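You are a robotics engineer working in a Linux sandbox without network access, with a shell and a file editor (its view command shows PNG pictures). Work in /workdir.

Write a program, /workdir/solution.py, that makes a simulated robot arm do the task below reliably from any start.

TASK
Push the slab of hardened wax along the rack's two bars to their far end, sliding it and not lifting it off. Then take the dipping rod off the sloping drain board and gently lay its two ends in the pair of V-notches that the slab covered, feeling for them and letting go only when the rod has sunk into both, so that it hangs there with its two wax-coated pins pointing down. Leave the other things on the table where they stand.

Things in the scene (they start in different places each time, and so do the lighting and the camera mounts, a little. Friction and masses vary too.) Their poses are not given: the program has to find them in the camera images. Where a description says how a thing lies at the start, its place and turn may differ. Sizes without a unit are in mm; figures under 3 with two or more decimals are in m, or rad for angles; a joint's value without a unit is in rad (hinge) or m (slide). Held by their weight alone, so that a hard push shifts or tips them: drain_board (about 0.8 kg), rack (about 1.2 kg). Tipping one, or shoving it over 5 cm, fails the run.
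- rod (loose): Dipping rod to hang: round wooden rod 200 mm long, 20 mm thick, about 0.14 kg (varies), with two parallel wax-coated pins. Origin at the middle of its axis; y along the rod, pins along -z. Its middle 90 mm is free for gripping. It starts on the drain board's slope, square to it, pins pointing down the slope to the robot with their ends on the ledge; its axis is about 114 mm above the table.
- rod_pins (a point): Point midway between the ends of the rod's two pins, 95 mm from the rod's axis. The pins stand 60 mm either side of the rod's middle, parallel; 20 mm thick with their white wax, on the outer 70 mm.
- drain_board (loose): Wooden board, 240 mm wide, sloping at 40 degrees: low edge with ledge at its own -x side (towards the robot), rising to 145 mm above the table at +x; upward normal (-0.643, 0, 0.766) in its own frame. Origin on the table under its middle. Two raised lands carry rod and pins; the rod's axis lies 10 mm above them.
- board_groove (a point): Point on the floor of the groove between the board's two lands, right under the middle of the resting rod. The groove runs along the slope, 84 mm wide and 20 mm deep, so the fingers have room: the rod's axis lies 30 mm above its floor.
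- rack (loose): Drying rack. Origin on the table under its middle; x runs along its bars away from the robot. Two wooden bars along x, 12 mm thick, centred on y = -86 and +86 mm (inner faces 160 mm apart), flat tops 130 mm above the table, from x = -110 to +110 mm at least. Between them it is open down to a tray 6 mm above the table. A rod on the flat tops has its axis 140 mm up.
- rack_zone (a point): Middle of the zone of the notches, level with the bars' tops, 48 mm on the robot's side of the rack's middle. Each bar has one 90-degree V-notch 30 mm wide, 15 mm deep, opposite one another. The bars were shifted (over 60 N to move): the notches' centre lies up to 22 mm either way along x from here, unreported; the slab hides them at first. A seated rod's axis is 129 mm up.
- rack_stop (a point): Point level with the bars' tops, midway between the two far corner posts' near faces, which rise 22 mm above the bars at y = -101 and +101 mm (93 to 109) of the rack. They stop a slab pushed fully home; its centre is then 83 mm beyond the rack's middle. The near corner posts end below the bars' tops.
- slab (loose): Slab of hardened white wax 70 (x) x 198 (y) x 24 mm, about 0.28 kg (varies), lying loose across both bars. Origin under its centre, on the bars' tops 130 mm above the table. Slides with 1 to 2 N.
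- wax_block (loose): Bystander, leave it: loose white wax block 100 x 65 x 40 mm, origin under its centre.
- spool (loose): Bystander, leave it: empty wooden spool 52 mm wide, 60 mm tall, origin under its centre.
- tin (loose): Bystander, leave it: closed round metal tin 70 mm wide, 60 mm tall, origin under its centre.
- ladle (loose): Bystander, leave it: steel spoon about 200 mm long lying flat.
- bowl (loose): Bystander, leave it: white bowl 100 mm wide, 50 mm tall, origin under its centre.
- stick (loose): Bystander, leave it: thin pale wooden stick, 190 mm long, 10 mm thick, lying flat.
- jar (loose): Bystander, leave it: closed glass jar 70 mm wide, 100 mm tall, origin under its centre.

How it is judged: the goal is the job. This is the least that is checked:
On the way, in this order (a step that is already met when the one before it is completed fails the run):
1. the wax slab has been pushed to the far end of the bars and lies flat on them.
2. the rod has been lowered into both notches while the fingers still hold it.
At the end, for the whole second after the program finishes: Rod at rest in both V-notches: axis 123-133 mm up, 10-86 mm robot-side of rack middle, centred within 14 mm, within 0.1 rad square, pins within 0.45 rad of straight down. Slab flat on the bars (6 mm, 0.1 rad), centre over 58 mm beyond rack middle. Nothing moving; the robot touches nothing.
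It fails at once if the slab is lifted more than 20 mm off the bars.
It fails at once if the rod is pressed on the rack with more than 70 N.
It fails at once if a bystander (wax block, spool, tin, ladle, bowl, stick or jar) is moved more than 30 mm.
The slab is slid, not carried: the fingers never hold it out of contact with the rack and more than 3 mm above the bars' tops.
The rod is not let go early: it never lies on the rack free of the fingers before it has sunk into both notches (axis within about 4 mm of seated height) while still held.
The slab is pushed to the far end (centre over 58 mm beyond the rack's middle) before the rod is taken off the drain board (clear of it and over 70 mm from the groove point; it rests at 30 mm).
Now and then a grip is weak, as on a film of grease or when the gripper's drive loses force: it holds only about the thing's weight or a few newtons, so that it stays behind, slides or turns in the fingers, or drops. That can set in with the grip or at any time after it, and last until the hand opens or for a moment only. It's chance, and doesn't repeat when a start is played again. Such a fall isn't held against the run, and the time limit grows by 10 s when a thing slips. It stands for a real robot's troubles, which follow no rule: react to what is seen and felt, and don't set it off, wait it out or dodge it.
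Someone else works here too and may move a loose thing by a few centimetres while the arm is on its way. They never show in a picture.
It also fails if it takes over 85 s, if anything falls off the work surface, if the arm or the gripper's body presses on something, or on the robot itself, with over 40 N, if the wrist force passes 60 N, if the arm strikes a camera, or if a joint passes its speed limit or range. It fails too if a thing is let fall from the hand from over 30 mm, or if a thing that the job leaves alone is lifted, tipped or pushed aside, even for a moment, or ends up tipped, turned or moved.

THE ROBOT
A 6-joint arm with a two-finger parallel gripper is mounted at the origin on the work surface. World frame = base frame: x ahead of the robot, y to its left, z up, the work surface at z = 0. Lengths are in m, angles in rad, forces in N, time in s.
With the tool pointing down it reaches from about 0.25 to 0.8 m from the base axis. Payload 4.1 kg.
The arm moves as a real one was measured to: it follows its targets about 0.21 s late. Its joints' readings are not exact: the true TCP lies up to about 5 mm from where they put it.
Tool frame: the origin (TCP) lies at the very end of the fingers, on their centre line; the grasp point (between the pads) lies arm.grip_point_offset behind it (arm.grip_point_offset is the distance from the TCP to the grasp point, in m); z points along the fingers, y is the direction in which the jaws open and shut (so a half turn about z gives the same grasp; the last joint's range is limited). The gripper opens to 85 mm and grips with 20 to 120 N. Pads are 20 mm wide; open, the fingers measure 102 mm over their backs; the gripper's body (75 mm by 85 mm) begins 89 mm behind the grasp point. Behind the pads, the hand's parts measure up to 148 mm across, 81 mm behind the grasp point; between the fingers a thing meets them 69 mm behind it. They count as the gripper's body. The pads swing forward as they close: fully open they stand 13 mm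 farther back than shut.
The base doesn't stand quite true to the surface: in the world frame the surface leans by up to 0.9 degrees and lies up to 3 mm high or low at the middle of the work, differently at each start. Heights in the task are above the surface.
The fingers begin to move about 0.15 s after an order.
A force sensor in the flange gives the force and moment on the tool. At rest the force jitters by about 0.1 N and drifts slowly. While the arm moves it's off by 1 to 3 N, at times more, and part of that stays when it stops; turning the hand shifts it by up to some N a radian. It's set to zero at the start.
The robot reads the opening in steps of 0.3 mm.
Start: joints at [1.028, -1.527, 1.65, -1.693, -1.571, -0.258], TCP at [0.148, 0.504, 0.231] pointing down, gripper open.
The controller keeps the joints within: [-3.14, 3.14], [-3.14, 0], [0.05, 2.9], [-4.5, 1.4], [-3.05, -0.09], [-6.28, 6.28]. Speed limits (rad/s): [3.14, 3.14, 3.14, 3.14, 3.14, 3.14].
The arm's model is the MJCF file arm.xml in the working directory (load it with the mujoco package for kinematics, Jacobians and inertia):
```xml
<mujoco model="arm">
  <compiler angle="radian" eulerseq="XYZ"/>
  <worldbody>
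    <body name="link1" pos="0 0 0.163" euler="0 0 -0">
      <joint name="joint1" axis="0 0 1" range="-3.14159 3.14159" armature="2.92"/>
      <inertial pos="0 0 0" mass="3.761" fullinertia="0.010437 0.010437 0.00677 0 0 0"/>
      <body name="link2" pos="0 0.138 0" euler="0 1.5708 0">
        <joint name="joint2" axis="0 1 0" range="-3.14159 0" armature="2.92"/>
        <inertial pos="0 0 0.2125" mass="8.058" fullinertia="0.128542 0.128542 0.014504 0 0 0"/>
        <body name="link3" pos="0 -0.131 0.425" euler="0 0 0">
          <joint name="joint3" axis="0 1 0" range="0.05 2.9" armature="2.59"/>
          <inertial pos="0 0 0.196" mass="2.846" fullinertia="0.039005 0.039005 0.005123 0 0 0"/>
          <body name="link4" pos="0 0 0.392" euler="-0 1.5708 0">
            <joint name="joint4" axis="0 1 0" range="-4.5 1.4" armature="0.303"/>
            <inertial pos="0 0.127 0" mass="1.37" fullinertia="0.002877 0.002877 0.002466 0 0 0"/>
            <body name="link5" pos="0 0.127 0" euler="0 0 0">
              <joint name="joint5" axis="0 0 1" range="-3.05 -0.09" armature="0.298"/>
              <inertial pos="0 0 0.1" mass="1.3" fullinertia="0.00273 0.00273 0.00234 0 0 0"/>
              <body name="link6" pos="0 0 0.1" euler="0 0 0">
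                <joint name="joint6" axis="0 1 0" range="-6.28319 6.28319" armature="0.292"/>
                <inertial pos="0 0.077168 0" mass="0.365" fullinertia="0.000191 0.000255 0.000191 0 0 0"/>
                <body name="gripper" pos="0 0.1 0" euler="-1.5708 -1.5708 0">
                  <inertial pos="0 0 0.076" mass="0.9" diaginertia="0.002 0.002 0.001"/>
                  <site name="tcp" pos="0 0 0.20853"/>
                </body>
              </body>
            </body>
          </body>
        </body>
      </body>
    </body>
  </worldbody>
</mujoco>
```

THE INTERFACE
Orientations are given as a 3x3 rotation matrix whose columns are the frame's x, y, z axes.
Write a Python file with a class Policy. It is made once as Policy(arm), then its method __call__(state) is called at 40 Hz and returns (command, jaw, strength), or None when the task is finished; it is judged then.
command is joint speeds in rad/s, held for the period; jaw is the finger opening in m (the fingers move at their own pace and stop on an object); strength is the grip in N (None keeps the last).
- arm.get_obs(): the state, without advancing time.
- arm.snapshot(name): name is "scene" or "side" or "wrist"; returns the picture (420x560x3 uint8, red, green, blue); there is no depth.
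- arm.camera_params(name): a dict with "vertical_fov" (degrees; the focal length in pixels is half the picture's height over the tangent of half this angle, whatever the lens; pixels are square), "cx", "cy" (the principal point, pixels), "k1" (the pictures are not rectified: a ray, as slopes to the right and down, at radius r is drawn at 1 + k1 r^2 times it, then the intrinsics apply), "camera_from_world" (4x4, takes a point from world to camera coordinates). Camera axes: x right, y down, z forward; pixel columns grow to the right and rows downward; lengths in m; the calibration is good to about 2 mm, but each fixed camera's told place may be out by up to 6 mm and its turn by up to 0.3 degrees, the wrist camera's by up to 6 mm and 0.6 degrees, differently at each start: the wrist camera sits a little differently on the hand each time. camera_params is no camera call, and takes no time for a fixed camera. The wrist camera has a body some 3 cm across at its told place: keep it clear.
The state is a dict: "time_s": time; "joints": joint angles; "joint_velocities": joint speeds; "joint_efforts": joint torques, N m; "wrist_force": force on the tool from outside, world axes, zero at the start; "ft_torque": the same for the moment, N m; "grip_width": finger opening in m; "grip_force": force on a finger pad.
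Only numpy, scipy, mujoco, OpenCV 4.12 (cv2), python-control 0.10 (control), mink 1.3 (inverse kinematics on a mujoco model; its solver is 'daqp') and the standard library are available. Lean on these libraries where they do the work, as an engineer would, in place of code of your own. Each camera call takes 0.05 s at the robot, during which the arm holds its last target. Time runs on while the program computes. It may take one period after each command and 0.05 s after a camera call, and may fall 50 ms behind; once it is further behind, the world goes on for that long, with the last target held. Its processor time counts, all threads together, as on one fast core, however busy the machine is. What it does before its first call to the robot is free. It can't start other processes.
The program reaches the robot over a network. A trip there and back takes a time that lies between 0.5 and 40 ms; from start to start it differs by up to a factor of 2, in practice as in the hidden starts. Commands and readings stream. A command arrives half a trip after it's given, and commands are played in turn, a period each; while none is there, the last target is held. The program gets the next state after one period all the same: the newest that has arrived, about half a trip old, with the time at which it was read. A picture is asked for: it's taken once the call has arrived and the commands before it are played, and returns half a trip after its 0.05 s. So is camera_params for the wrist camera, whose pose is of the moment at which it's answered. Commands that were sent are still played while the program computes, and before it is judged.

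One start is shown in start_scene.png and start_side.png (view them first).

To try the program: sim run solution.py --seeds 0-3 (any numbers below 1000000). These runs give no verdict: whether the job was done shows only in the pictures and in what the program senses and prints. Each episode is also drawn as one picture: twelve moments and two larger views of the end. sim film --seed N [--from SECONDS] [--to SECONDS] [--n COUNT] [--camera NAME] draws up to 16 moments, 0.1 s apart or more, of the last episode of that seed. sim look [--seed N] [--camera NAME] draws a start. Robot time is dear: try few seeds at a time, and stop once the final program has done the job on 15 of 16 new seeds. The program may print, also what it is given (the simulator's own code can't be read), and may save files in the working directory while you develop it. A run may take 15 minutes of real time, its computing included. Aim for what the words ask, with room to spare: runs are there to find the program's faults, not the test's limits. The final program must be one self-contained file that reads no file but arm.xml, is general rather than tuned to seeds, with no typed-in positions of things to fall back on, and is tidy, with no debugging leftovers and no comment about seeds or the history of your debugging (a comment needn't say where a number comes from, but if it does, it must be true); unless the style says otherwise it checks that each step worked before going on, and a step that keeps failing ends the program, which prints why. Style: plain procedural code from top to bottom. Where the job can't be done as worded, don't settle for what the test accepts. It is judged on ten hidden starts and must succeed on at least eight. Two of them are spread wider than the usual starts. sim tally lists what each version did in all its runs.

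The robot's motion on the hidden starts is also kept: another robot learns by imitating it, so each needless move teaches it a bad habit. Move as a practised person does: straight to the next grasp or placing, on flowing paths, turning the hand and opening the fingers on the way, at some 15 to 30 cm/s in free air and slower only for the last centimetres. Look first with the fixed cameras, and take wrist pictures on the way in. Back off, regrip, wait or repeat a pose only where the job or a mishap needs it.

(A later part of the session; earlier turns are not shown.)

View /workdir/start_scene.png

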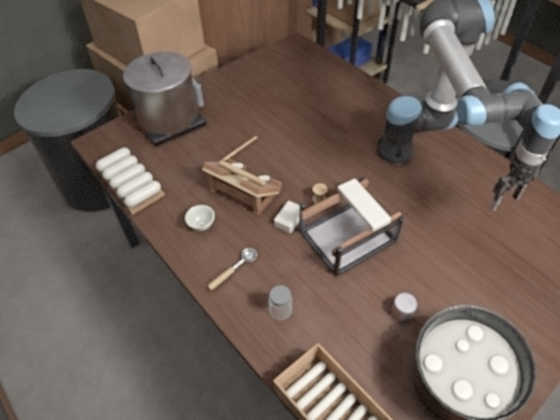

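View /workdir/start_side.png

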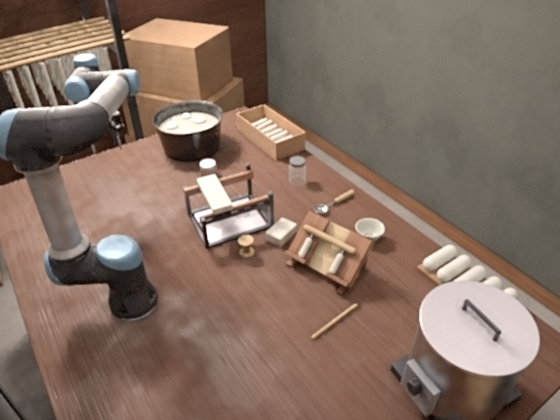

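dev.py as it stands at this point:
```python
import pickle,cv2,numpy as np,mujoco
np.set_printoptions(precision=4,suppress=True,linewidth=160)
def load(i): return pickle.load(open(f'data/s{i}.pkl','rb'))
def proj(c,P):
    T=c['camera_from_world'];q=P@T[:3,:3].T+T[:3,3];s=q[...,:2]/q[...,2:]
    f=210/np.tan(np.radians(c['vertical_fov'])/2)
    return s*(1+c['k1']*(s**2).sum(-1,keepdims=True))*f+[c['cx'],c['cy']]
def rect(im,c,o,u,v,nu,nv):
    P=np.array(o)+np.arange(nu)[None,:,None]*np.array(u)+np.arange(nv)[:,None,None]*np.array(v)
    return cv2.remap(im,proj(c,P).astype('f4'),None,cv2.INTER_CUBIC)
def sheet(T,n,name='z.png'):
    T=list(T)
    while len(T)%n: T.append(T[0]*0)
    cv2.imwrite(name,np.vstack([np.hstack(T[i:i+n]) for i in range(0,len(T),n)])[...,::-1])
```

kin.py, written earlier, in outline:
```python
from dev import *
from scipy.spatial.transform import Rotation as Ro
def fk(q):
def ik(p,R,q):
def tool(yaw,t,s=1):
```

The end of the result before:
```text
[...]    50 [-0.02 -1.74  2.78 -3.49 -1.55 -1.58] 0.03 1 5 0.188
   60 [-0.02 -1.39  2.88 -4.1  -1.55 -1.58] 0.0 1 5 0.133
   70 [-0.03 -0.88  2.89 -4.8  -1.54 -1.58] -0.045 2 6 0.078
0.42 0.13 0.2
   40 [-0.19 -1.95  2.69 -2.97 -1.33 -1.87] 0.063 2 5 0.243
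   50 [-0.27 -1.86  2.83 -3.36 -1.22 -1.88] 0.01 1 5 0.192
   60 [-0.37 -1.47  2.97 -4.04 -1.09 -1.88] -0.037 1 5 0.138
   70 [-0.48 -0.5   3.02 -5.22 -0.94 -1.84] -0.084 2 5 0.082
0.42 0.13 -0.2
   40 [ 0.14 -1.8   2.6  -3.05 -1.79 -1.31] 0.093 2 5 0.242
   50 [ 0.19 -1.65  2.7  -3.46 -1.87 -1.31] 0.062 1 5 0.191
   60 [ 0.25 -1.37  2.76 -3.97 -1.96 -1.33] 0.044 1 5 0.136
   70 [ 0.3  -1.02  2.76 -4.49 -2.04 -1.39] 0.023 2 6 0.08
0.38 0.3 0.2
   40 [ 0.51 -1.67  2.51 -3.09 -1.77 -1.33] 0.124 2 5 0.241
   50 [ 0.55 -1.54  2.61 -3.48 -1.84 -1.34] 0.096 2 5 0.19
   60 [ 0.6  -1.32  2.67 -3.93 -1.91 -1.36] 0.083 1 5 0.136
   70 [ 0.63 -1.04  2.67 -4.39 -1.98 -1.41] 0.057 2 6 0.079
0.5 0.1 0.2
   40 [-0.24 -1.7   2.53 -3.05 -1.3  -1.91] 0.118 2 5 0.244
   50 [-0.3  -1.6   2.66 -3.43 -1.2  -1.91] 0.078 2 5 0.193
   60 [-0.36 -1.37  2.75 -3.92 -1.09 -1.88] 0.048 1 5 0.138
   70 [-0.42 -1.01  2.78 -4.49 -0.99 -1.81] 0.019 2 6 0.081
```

```bash
cd /workdir; cat > probe2.py <<'E'
import numpy as np,pickle,cv2,mujoco
from scipy.spatial.transform import Rotation as Ro
m=mujoco.MjModel.from_xml_path('arm.xml');D=mujoco.MjData(m)
E
sed -n '/^def fk/,/^caps/p' kin.py | head -n -1 >> probe2.py; cat >> probe2.py <<'E'
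class Policy:
    def __init__(s,arm): s.arm=arm;s.g=s.run();s.log=[];s.pics=[];s.jaw=.085
    def __call__(s,st):
        s.st=st;r=next(s.g,None);s.log.append((st,s.q.copy()))
        if r is None: pickle.dump((s.log,s.pics),open('data/survey.pkl','wb'))
        return r
    def snap(s,n='wrist'):
        t0=s.st['time_s'];im=s.arm.snapshot(n);o=s.arm.get_obs();s.pics.append((n,im,s.arm.camera_params(n) if s.still else None,t0,o,len(s.log)))
    def go(s,g,T,mid=()):
        g=np.array(g);n=int(T*40);s.still=False
        for i in range(1,n+20):
            u=min(i/n,1);p=s.p+(g-s.p)*u**3*(10-15*u+6*u*u)
            q=ik(p[:3],tool(p[3],p[4])@Ro.from_euler('Y',p[5]).as_matrix(),s.q);v=(q-s.q)*40;s.q=q
            yield v,s.jaw,40
            if i in mid:s.snap()
        s.p=g;s.still=True;s.snap()
    def run(s):
        s.q=s.st['joints'].copy();p,R=fk(s.q);s.p=np.r_[p,np.arctan2(R[1,1],R[0,1]),0,0];s.still=True
        for n in('scene','side','wrist'):s.snap(n)
        yield from s.go([.52,.138,.36,1.57,0,0],2.5,(50,60))
        yield from s.go([.38,.138,.22,1.57,0,0],1.2,(16,24,32))
        yield from s.go([.52,.138,.27,1.57,0,-.5],1.5)
        yield from s.go([.50,.138,.27,0,0,-.55],2)
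        yield from s.go([.46,-.2,.30,.47,0,0],2,(50,))
        s.jaw=.04
        yield from s.go([.458,-.18,.18,.47,.1,0],1.2)
        yield from s.go([.46,-.21,.22,.47,0,-.6],1.5)
        yield from s.go([.48,-.17,.22,2.04,0,-.3],2)
E
sim run probe2.py --seeds 1; python -c "
from dev import *
log,pics=pickle.load(open('data/survey.pkl','rb'))
for i,p in enumerate(pics): print(i,p[0],p[2] is not None,p[3],p[4]['time_s'],[l[0]['time_s'] for l in log[p[5]-1:p[5]+3]])
sheet([cv2.resize(p[1],None,fx=1.15,fy=1.15) for p in pics[3:]],3)"
```

View /workdir/z.png

```text
seed 1: ran (20.09 s)
  peaks (forces smoothed over 0.04 s; joint_speed as a share of its limit): {'wrist_N': 1.6, 'joint_speed': 0.67}
seed 1 drawn, picture: /workdir/pics/film_17_1.png
1 run
0 scene True 0.0 0.0583 []
1 side True 0.0 0.1083 []
2 wrist True 0.0 0.1667 []
3 wrist False 1.425 1.4917 [1.4, 1.425, 1.5167, 1.5417]
4 wrist False 1.7417 1.8 [1.7167, 1.7417, 1.825, 1.85]
5 wrist True 3.275 3.3333 [3.25, 3.275, 3.3667, 3.3917]
6 wrist False 3.7417 3.8083 [3.7167, 3.7417, 3.8333, 3.8583]
7 wrist False 4.0083 4.0667 [3.9833, 4.0083, 4.0917, 4.1167]
8 wrist False 4.2667 4.325 [4.2417, 4.2667, 4.35, 4.375]
9 wrist True 5.2 5.2667 [5.175, 5.2, 5.3, 5.325]
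10 wrist True 7.25 7.3083 [7.225, 7.25, 7.3417, 7.3667]
11 wrist True 9.7917 9.8583 [9.7667, 9.7917, 9.8833, 9.9083]
12 wrist False 11.1083 11.1667 [11.0833, 11.1083, 11.1917, 11.2167]
13 wrist True 12.3917 12.45 [12.3667, 12.3917, 12.4833, 12.5083]
14 wrist True 14.1333 14.1917 [14.1083, 14.1333, 14.225, 14.25]
15 wrist True 16.175 16.2417 [16.15, 16.175, 16.275, 16.3]
16 wrist True 18.725 18.7833 [18.7, 18.725]
```

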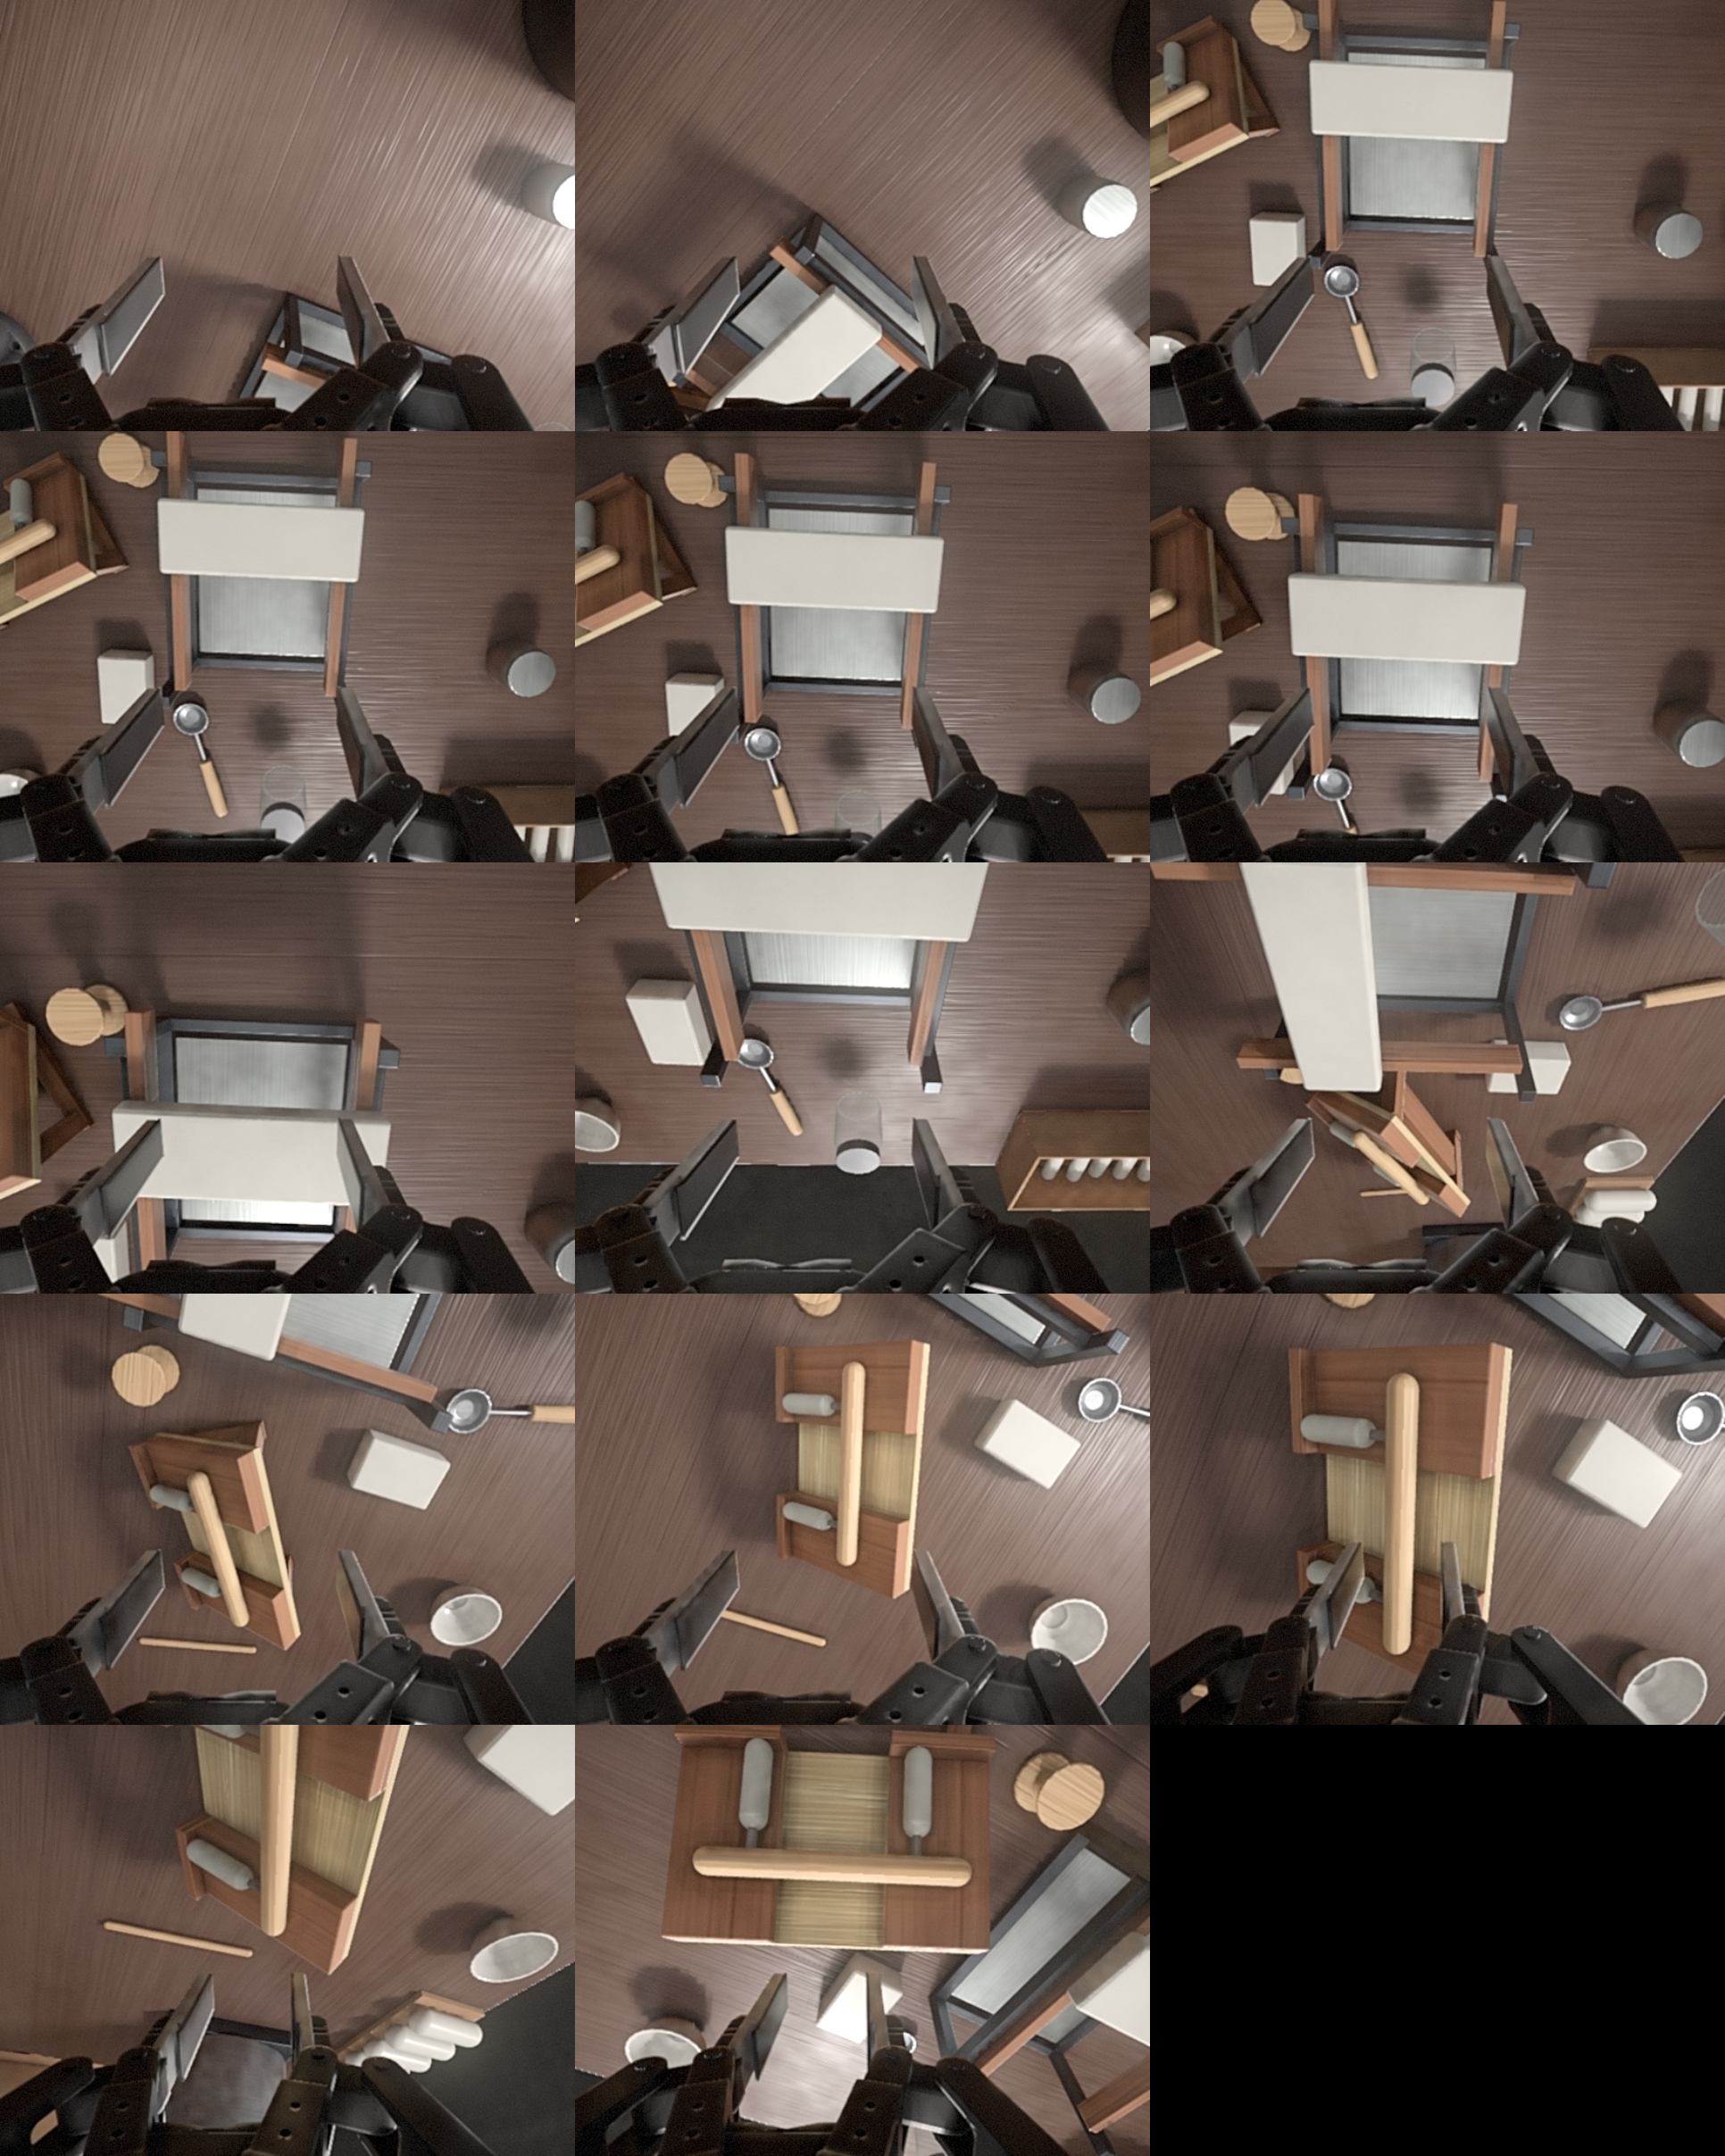

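```bash
cd /workdir; cat > a1.py <<'E'
from kin import *
from scipy.optimize import least_squares
from scipy.signal import lfilter
log,pics=pickle.load(open('data/survey.pkl','rb'))
t=np.array([l[0]['time_s'] for l in log]);q=np.array([l[0]['joints'] for l in log]);qt=np.array([l[1] for l in log]);F=np.array([l[0]['wrist_force'] for l in log]);M=np.array([l[0]['ft_torque'] for l in log])
k=(t>7.4)&(t<9.7)|(t>16.3);tt=np.arange(0,19,.001)
for j in range(6):
  def r(x):
    u=np.interp(tt-x[0],t,qt[:,j]-qt[0,j]);a=np.exp(-.001/x[1]);return np.interp(t[k],tt,lfilter([1-a],[1,-a],u))+qt[0,j]-q[k,j]
  s=least_squares(r,[.1,.1],bounds=(1e-4,1));print(j,s.x,abs(s.fun).max())
for p in pics[5:]:
  i=p[5];print(q[i]-qt[i-1],F[i],M[i],log[i][0]['grip_width'])
print(q[-8:]-q[-1],F[-8:],M[-8:])
def grid(im,n=40):
  im=im.copy();o=im.copy()
  for k in range(0,im.shape[0],n):
    c=(255,0,0) if k==im.shape[0]//2 else (0,255,0);cv2.line(o,(k,0),(k,999),c);cv2.line(o,(0,k),(999,k),c)
  return cv2.addWeighted(im,.7,o,.3,0)
def v(i,c,R,a,b):
  u=R@np.array(a)*.0005;w=R@np.array(b)*.0005
  return grid(rect(pics[i][1],pics[i][2],np.array(c)-320*u-320*w,u,w,640,640))
R=Ro.from_euler('Z',-.04).as_matrix();c=np.array([.49,.136,0])
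B=Ro.from_euler('ZY',[.47,-.698]).as_matrix();b=np.array([.458,-.18,.114])
sheet([v(5,c+[0,0,.13],R,[1,0,0],[0,-1,0]),v(5,c+[0,0,.012],R,[1,0,0],[0,-1,0]),v(11,c+R@[0,-.08,.0],R,[1,0,0],[0,0,-1]),
v(13,b-.01*B[:,2],B,[1,0,0],[0,-1,0]),v(16,b-.01*B[:,2],B,[1,0,0],[0,-1,0]),v(9,c+[0,0,.13],R,[1,0,0],[0,-1,0])],3)
sheet([cv2.resize(pics[i][1],None,fx=1.75,fy=1.75,interpolation=cv2.INTER_CUBIC) for i in (9,10,11,14)],2,'z2.png')
E
python a1.py
```

View /workdir/z.png

View /workdir/z2.png

```text
0 [0.115  0.1225] 0.0003354900737766453
1 [0.1156 0.1217] 0.0002883571271341534
2 [0.1143 0.1229] 0.0003876035509811082
3 [0.1124 0.1249] 0.0006723669039352398
4 [0.1123 0.1251] 0.0005875447983745286
5 [0.1126 0.1245] 0.0009303236679425453
[ 0.0001 -0.0001  0.0002 -0.0001  0.      0.0004] [-0.0298  6.2035 -0.0318] [ 0.0334  0.0035 -0.1025] 0.085089
[-0.0004  0.0613 -0.1213  0.0597  0.     -0.0003] [1.262  6.1726 0.6796] [ 0.0352 -0.0658 -0.1054] 0.085089
[-0.0007  0.0927 -0.182   0.0888  0.     -0.0007] [0.4379 6.483  0.1689] [ 0.031  -0.0792 -0.1014] 0.085089
[-0.0008  0.0893 -0.173   0.0834  0.     -0.0008] [1.1301 5.7447 0.6571] [ 0.0304 -0.0408 -0.0927] 0.085089
[ 0.      0.0003 -0.0005  0.0003  0.     -0.    ] [0.2944 6.0669 0.3329] [ 0.0334  0.0105 -0.0943] 0.085089
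[ 0.     -0.     -0.0001  0.0004  0.      0.    ] [-1.8394  5.7781  0.685 ] [ 0.0709  0.8352 -0.0608] 0.085089
[ 0.     -0.0001  0.0002 -0.0004 -0.0001 -0.0005] [1.0525 2.4675 0.9512] [ 0.9206 -0.0086 -0.0116] 0.085089
[ 0.2067  0.0114  0.0217 -0.035  -0.1178  0.2892] [0.6589 2.3274 1.0221] [ 0.4237  0.0844 -0.016 ] 0.085089
[ 0.0002 -0.0001  0.0002 -0.0002 -0.0001  0.0003] [1.7167 2.4997 0.0019] [ 0.0149 -0.0039 -0.0335] 0.085089
[ 0.      0.     -0.0003  0.0004 -0.0001  0.    ] [1.0369 2.5125 0.3567] [-0.0679  0.1513 -0.0265] 0.040002
[-0.0001  0.     -0.0002  0.0004  0.0003 -0.    ] [0.2635 4.0375 0.5585] [ 0.9125  0.4262 -0.0145] 0.040002
[-0.     -0.0001  0.0001 -0.0002  0.0001  0.0004] [-2.5734  5.8847  0.5081] [-0.1704  0.473  -0.097 ] 0.040002
[[-0.0002 -0.0004  0.0006 -0.0008  0.0001  0.0017]
 [-0.0001 -0.0003  0.0004 -0.0006  0.0001  0.0012]
 [-0.0001 -0.0002  0.0003 -0.0004  0.      0.0009]
 [-0.0001 -0.0001  0.0002 -0.0004  0.      0.0006]
 [-0.     -0.0001  0.0001 -0.0002  0.      0.0004]
 [-0.     -0.      0.0001 -0.0001  0.      0.0002]
 [-0.     -0.      0.     -0.0001  0.      0.0001]
 [ 0.      0.      0.      0.      0.      0.    ]] [[-2.623   6.0025  0.6131]
 [-2.5181  6.0574  0.4923]
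 [-2.72    5.9967  0.5243]
 [-2.5858  5.74    0.41  ]
 [-2.5199  6.0059  0.5024]
 [-2.5135  5.8349  0.3451]
 [-2.3798  6.0257  0.5729]
 [-2.5734  5.8847  0.5081]] [[-0.1766  0.4806 -0.0874]
 [-0.1742  0.4701 -0.0864]
 [-0.1704  0.4801 -0.0928]
 [-0.1746  0.4801 -0.0872]
 [-0.1736  0.4754 -0.0913]
 [-0.1691  0.4781 -0.0882]
 [-0.1646  0.4761 -0.0885]
 [-0.1704  0.473  -0.097 ]]
```

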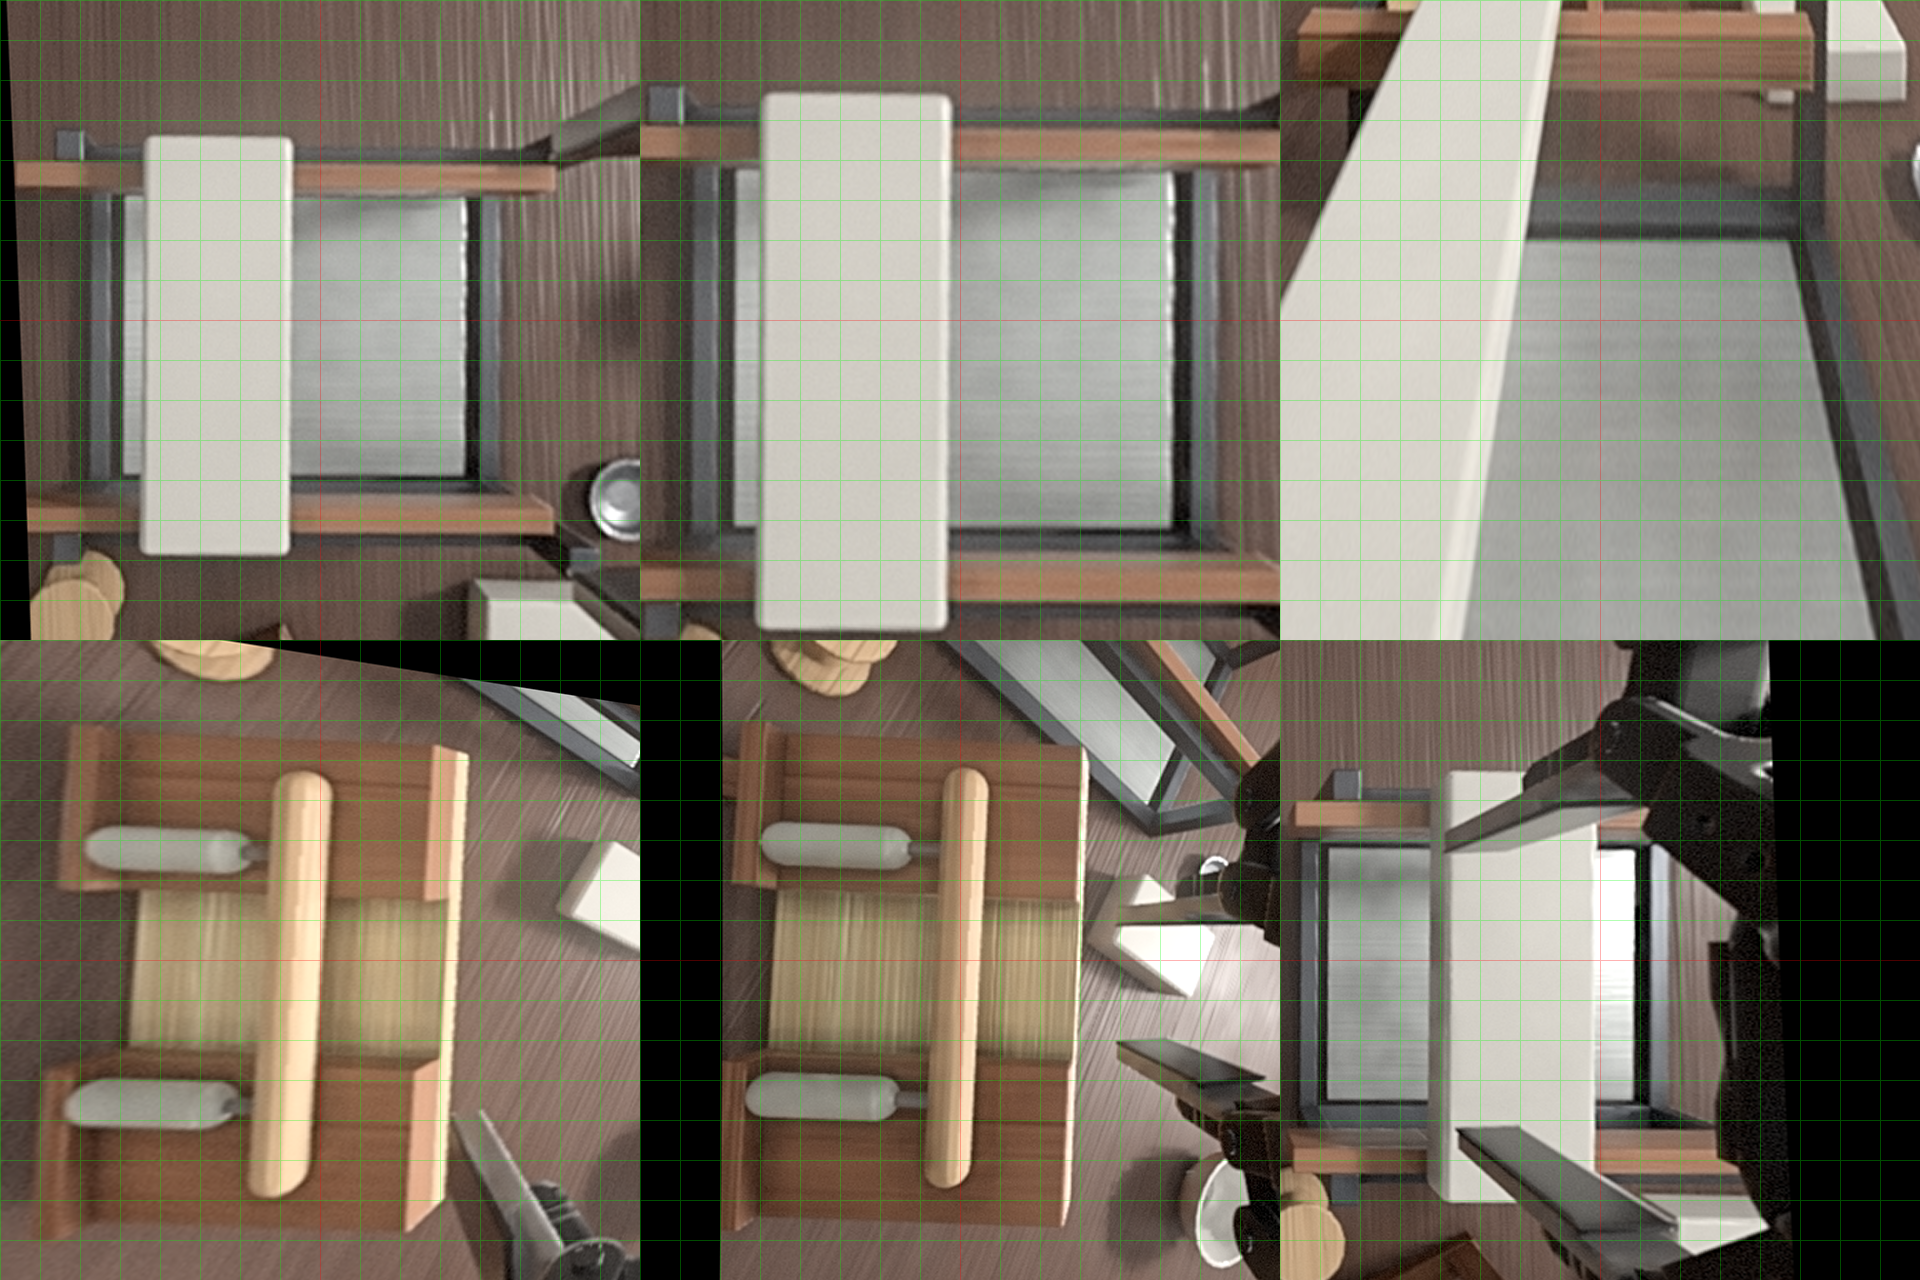

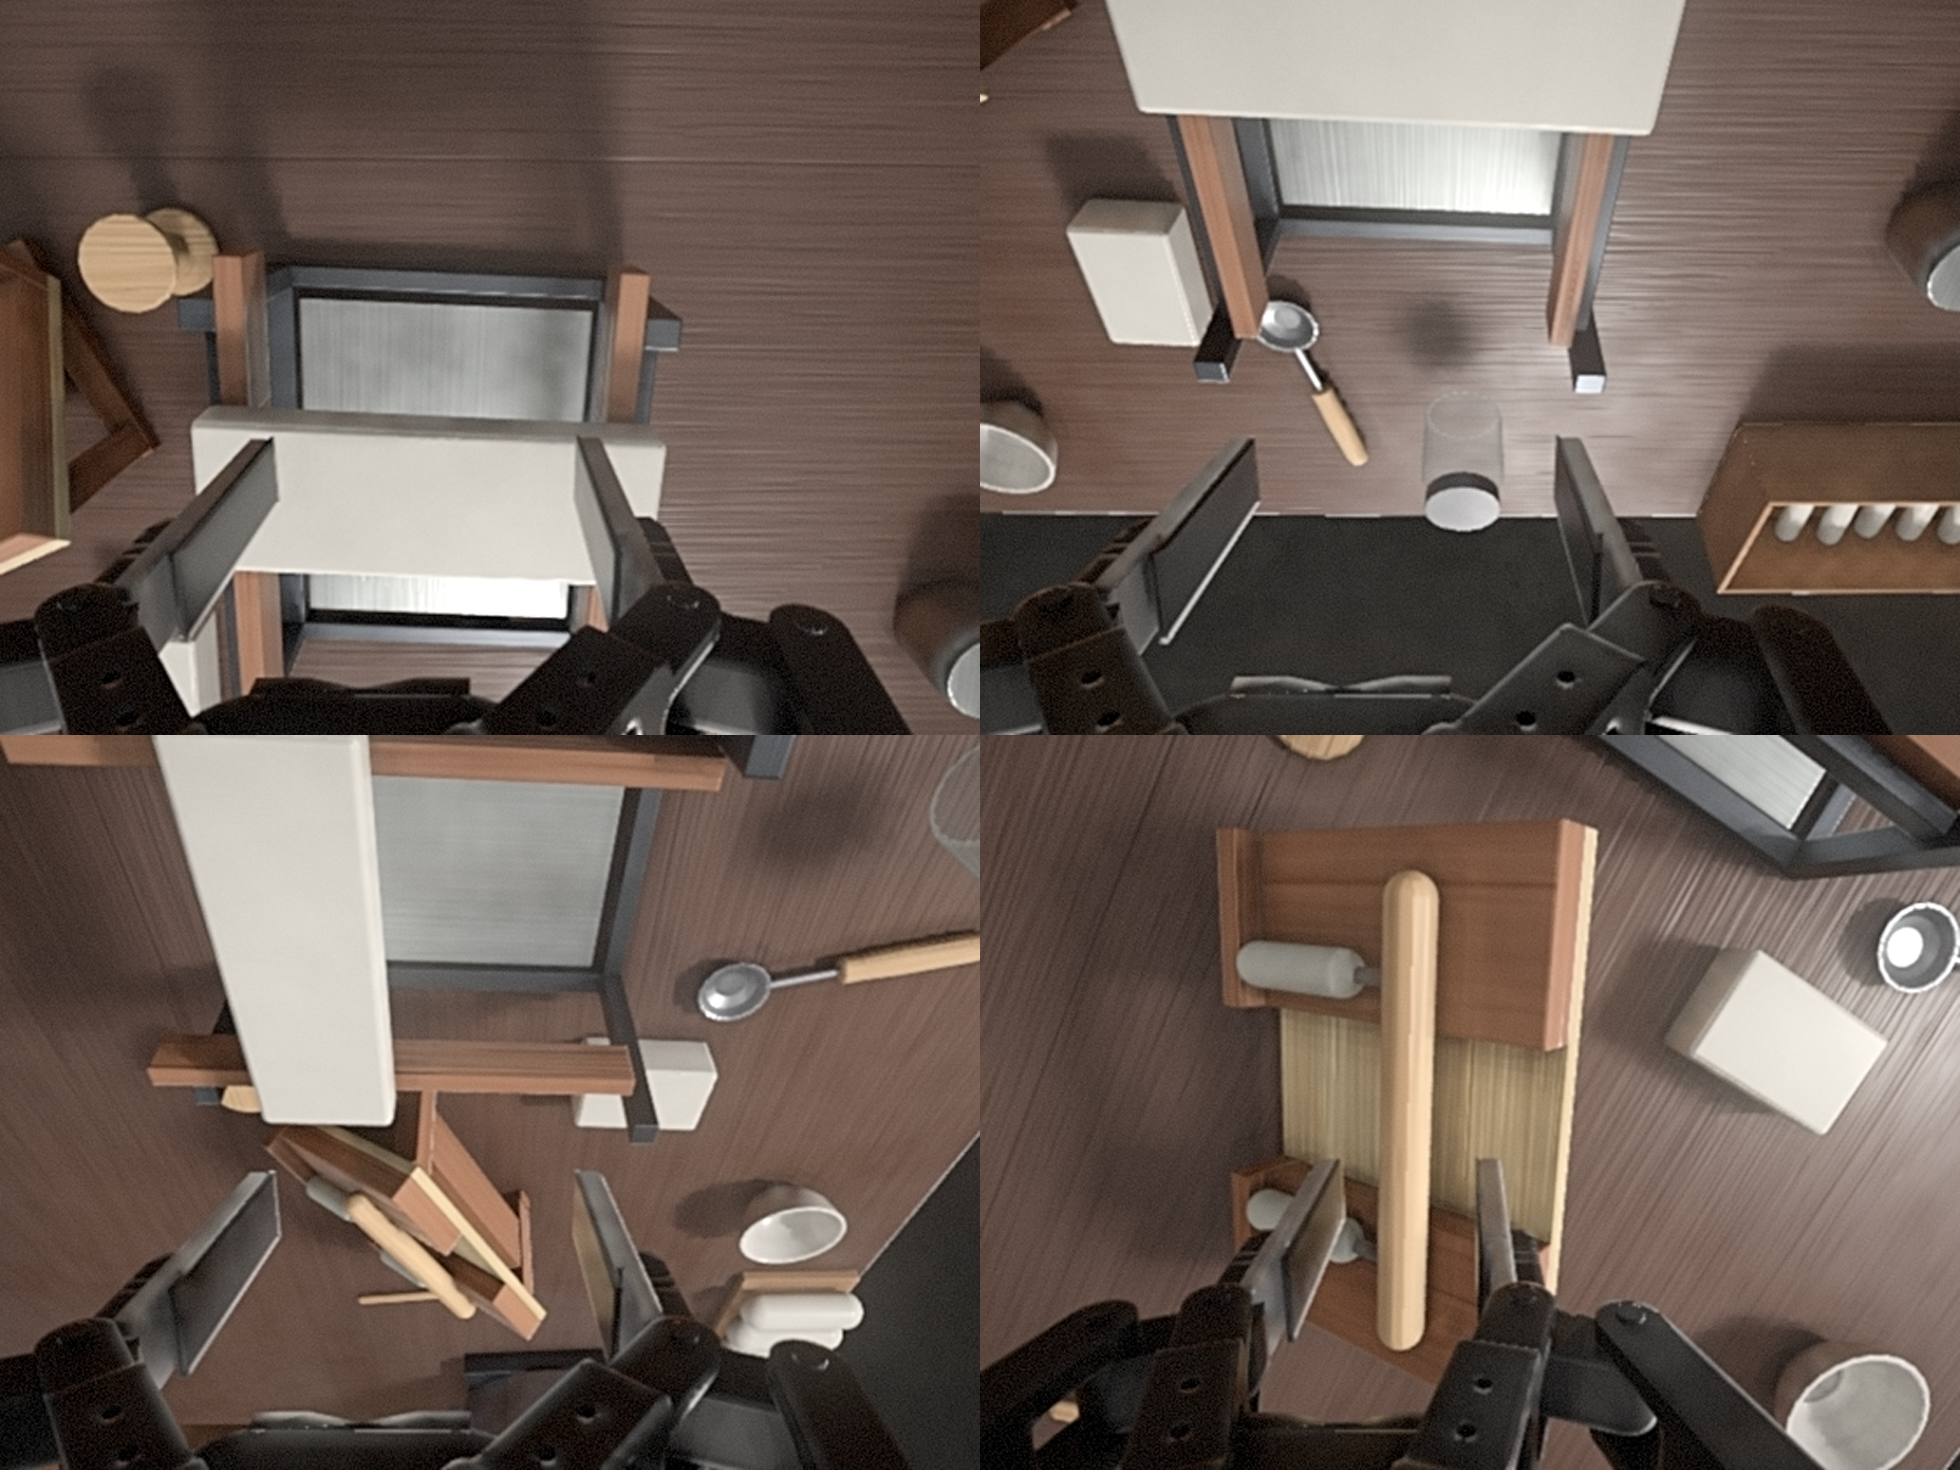

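```bash
cd /workdir; python -c "
import mujoco;print(mujoco.__version__,mujoco.mj_multiRay.__doc__)
from dev import *
log,pics=pickle.load(open('data/survey.pkl','rb'))
def f(i,x,y,n):
  c=pics[i][1][int(y/1.75)-2:int(y/1.75)+3,int(x/1.75)-2:int(x/1.75)+3].mean((0,1));l=np.log(c+8);print(n,c.round(),np.array([l.mean(),l[0]-l[1],l[1]-l[2]]).round(2))
f(9,800,300,'table');f(9,100,100,'table sh');f(9,450,500,'slab');f(9,230,350,'bar');f(9,450,350,'tray');f(9,450,280,'frame');f(9,450,299,'rim');f(14,430,300,'rod');f(14,320,230,'pin');f(14,510,200,'land');f(14,350,350,'groove');f(14,520,380,'groove');f(14,150,400,'table');f(11,500,345,'barside');f(9,240,540,'pad')
sheet([cv2.resize(pics[i][1][y:y+120,x:x+160],None,fx=6,fy=6,interpolation=cv2.INTER_CUBIC) for i,x,y in ((9,80,130),(11,280,100),(14,400,0),(16,330,200))],2)
"
```

View /workdir/z.png

```text
3.10.0 mj_multiRay(m: mujoco._structs.MjModel, d: mujoco._structs.MjData, pnt: typing.Annotated[numpy.typing.NDArray[numpy.float64], "[3, 1]"], vec: typing.Annotated[numpy.typing.NDArray[numpy.float64], "[m, 1]"], geomgroup: typing.Annotated[numpy.typing.NDArray[numpy.uint8], "[6, 1]"] | None, flg_static: bool, bodyexclude: typing.SupportsInt | typing.SupportsIndex, geomid: typing.Annotated[numpy.typing.NDArray[numpy.int32], "[m, 1]", "flags.writeable"], dist: typing.Annotated[numpy.typing.NDArray[numpy.float64], "[m, 1]", "flags.writeable"], normal: typing.Annotated[numpy.typing.NDArray[numpy.float64], "[m, 1]", "flags.writeable"] | None, nray: typing.SupportsInt | typing.SupportsIndex, cutoff: typing.SupportsFloat | typing.SupportsIndex) -> None

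Intersect multiple rays emanating from a single point, compute normals if given. Similar semantics to mj_ray, but vec, normal and dist are arrays. Geoms further than cutoff are ignored.

table [107.  88.  80.] [4.59 0.19 0.09]
table sh [67. 54. 48.] [4.15 0.19 0.1 ]
slab [216. 212. 203.] [5.38 0.02 0.04]
bar [105.  76.  61.] [4.46 0.29 0.21]
tray [156. 157. 154.] [ 5.1  -0.01  0.02]
frame [ 98. 100. 103.] [ 4.69 -0.01 -0.03]
rim [42. 40. 39.] [3.88 0.04 0.03]
rod [219. 185. 150.] [5.25 0.16 0.2 ]
pin [140. 138. 129.] [4.97 0.01 0.06]
land [118.  83.  63.] [4.54 0.33 0.25]
groove [157. 140. 111.] [4.96 0.11 0.22]
groove [180. 157. 121.] [5.07 0.13 0.25]
table [77. 61. 55.] [4.27 0.21 0.1 ]
barside [174. 130. 104.] [4.95 0.28 0.2 ]
pad [112. 109. 104.] [4.76 0.02 0.04]
```

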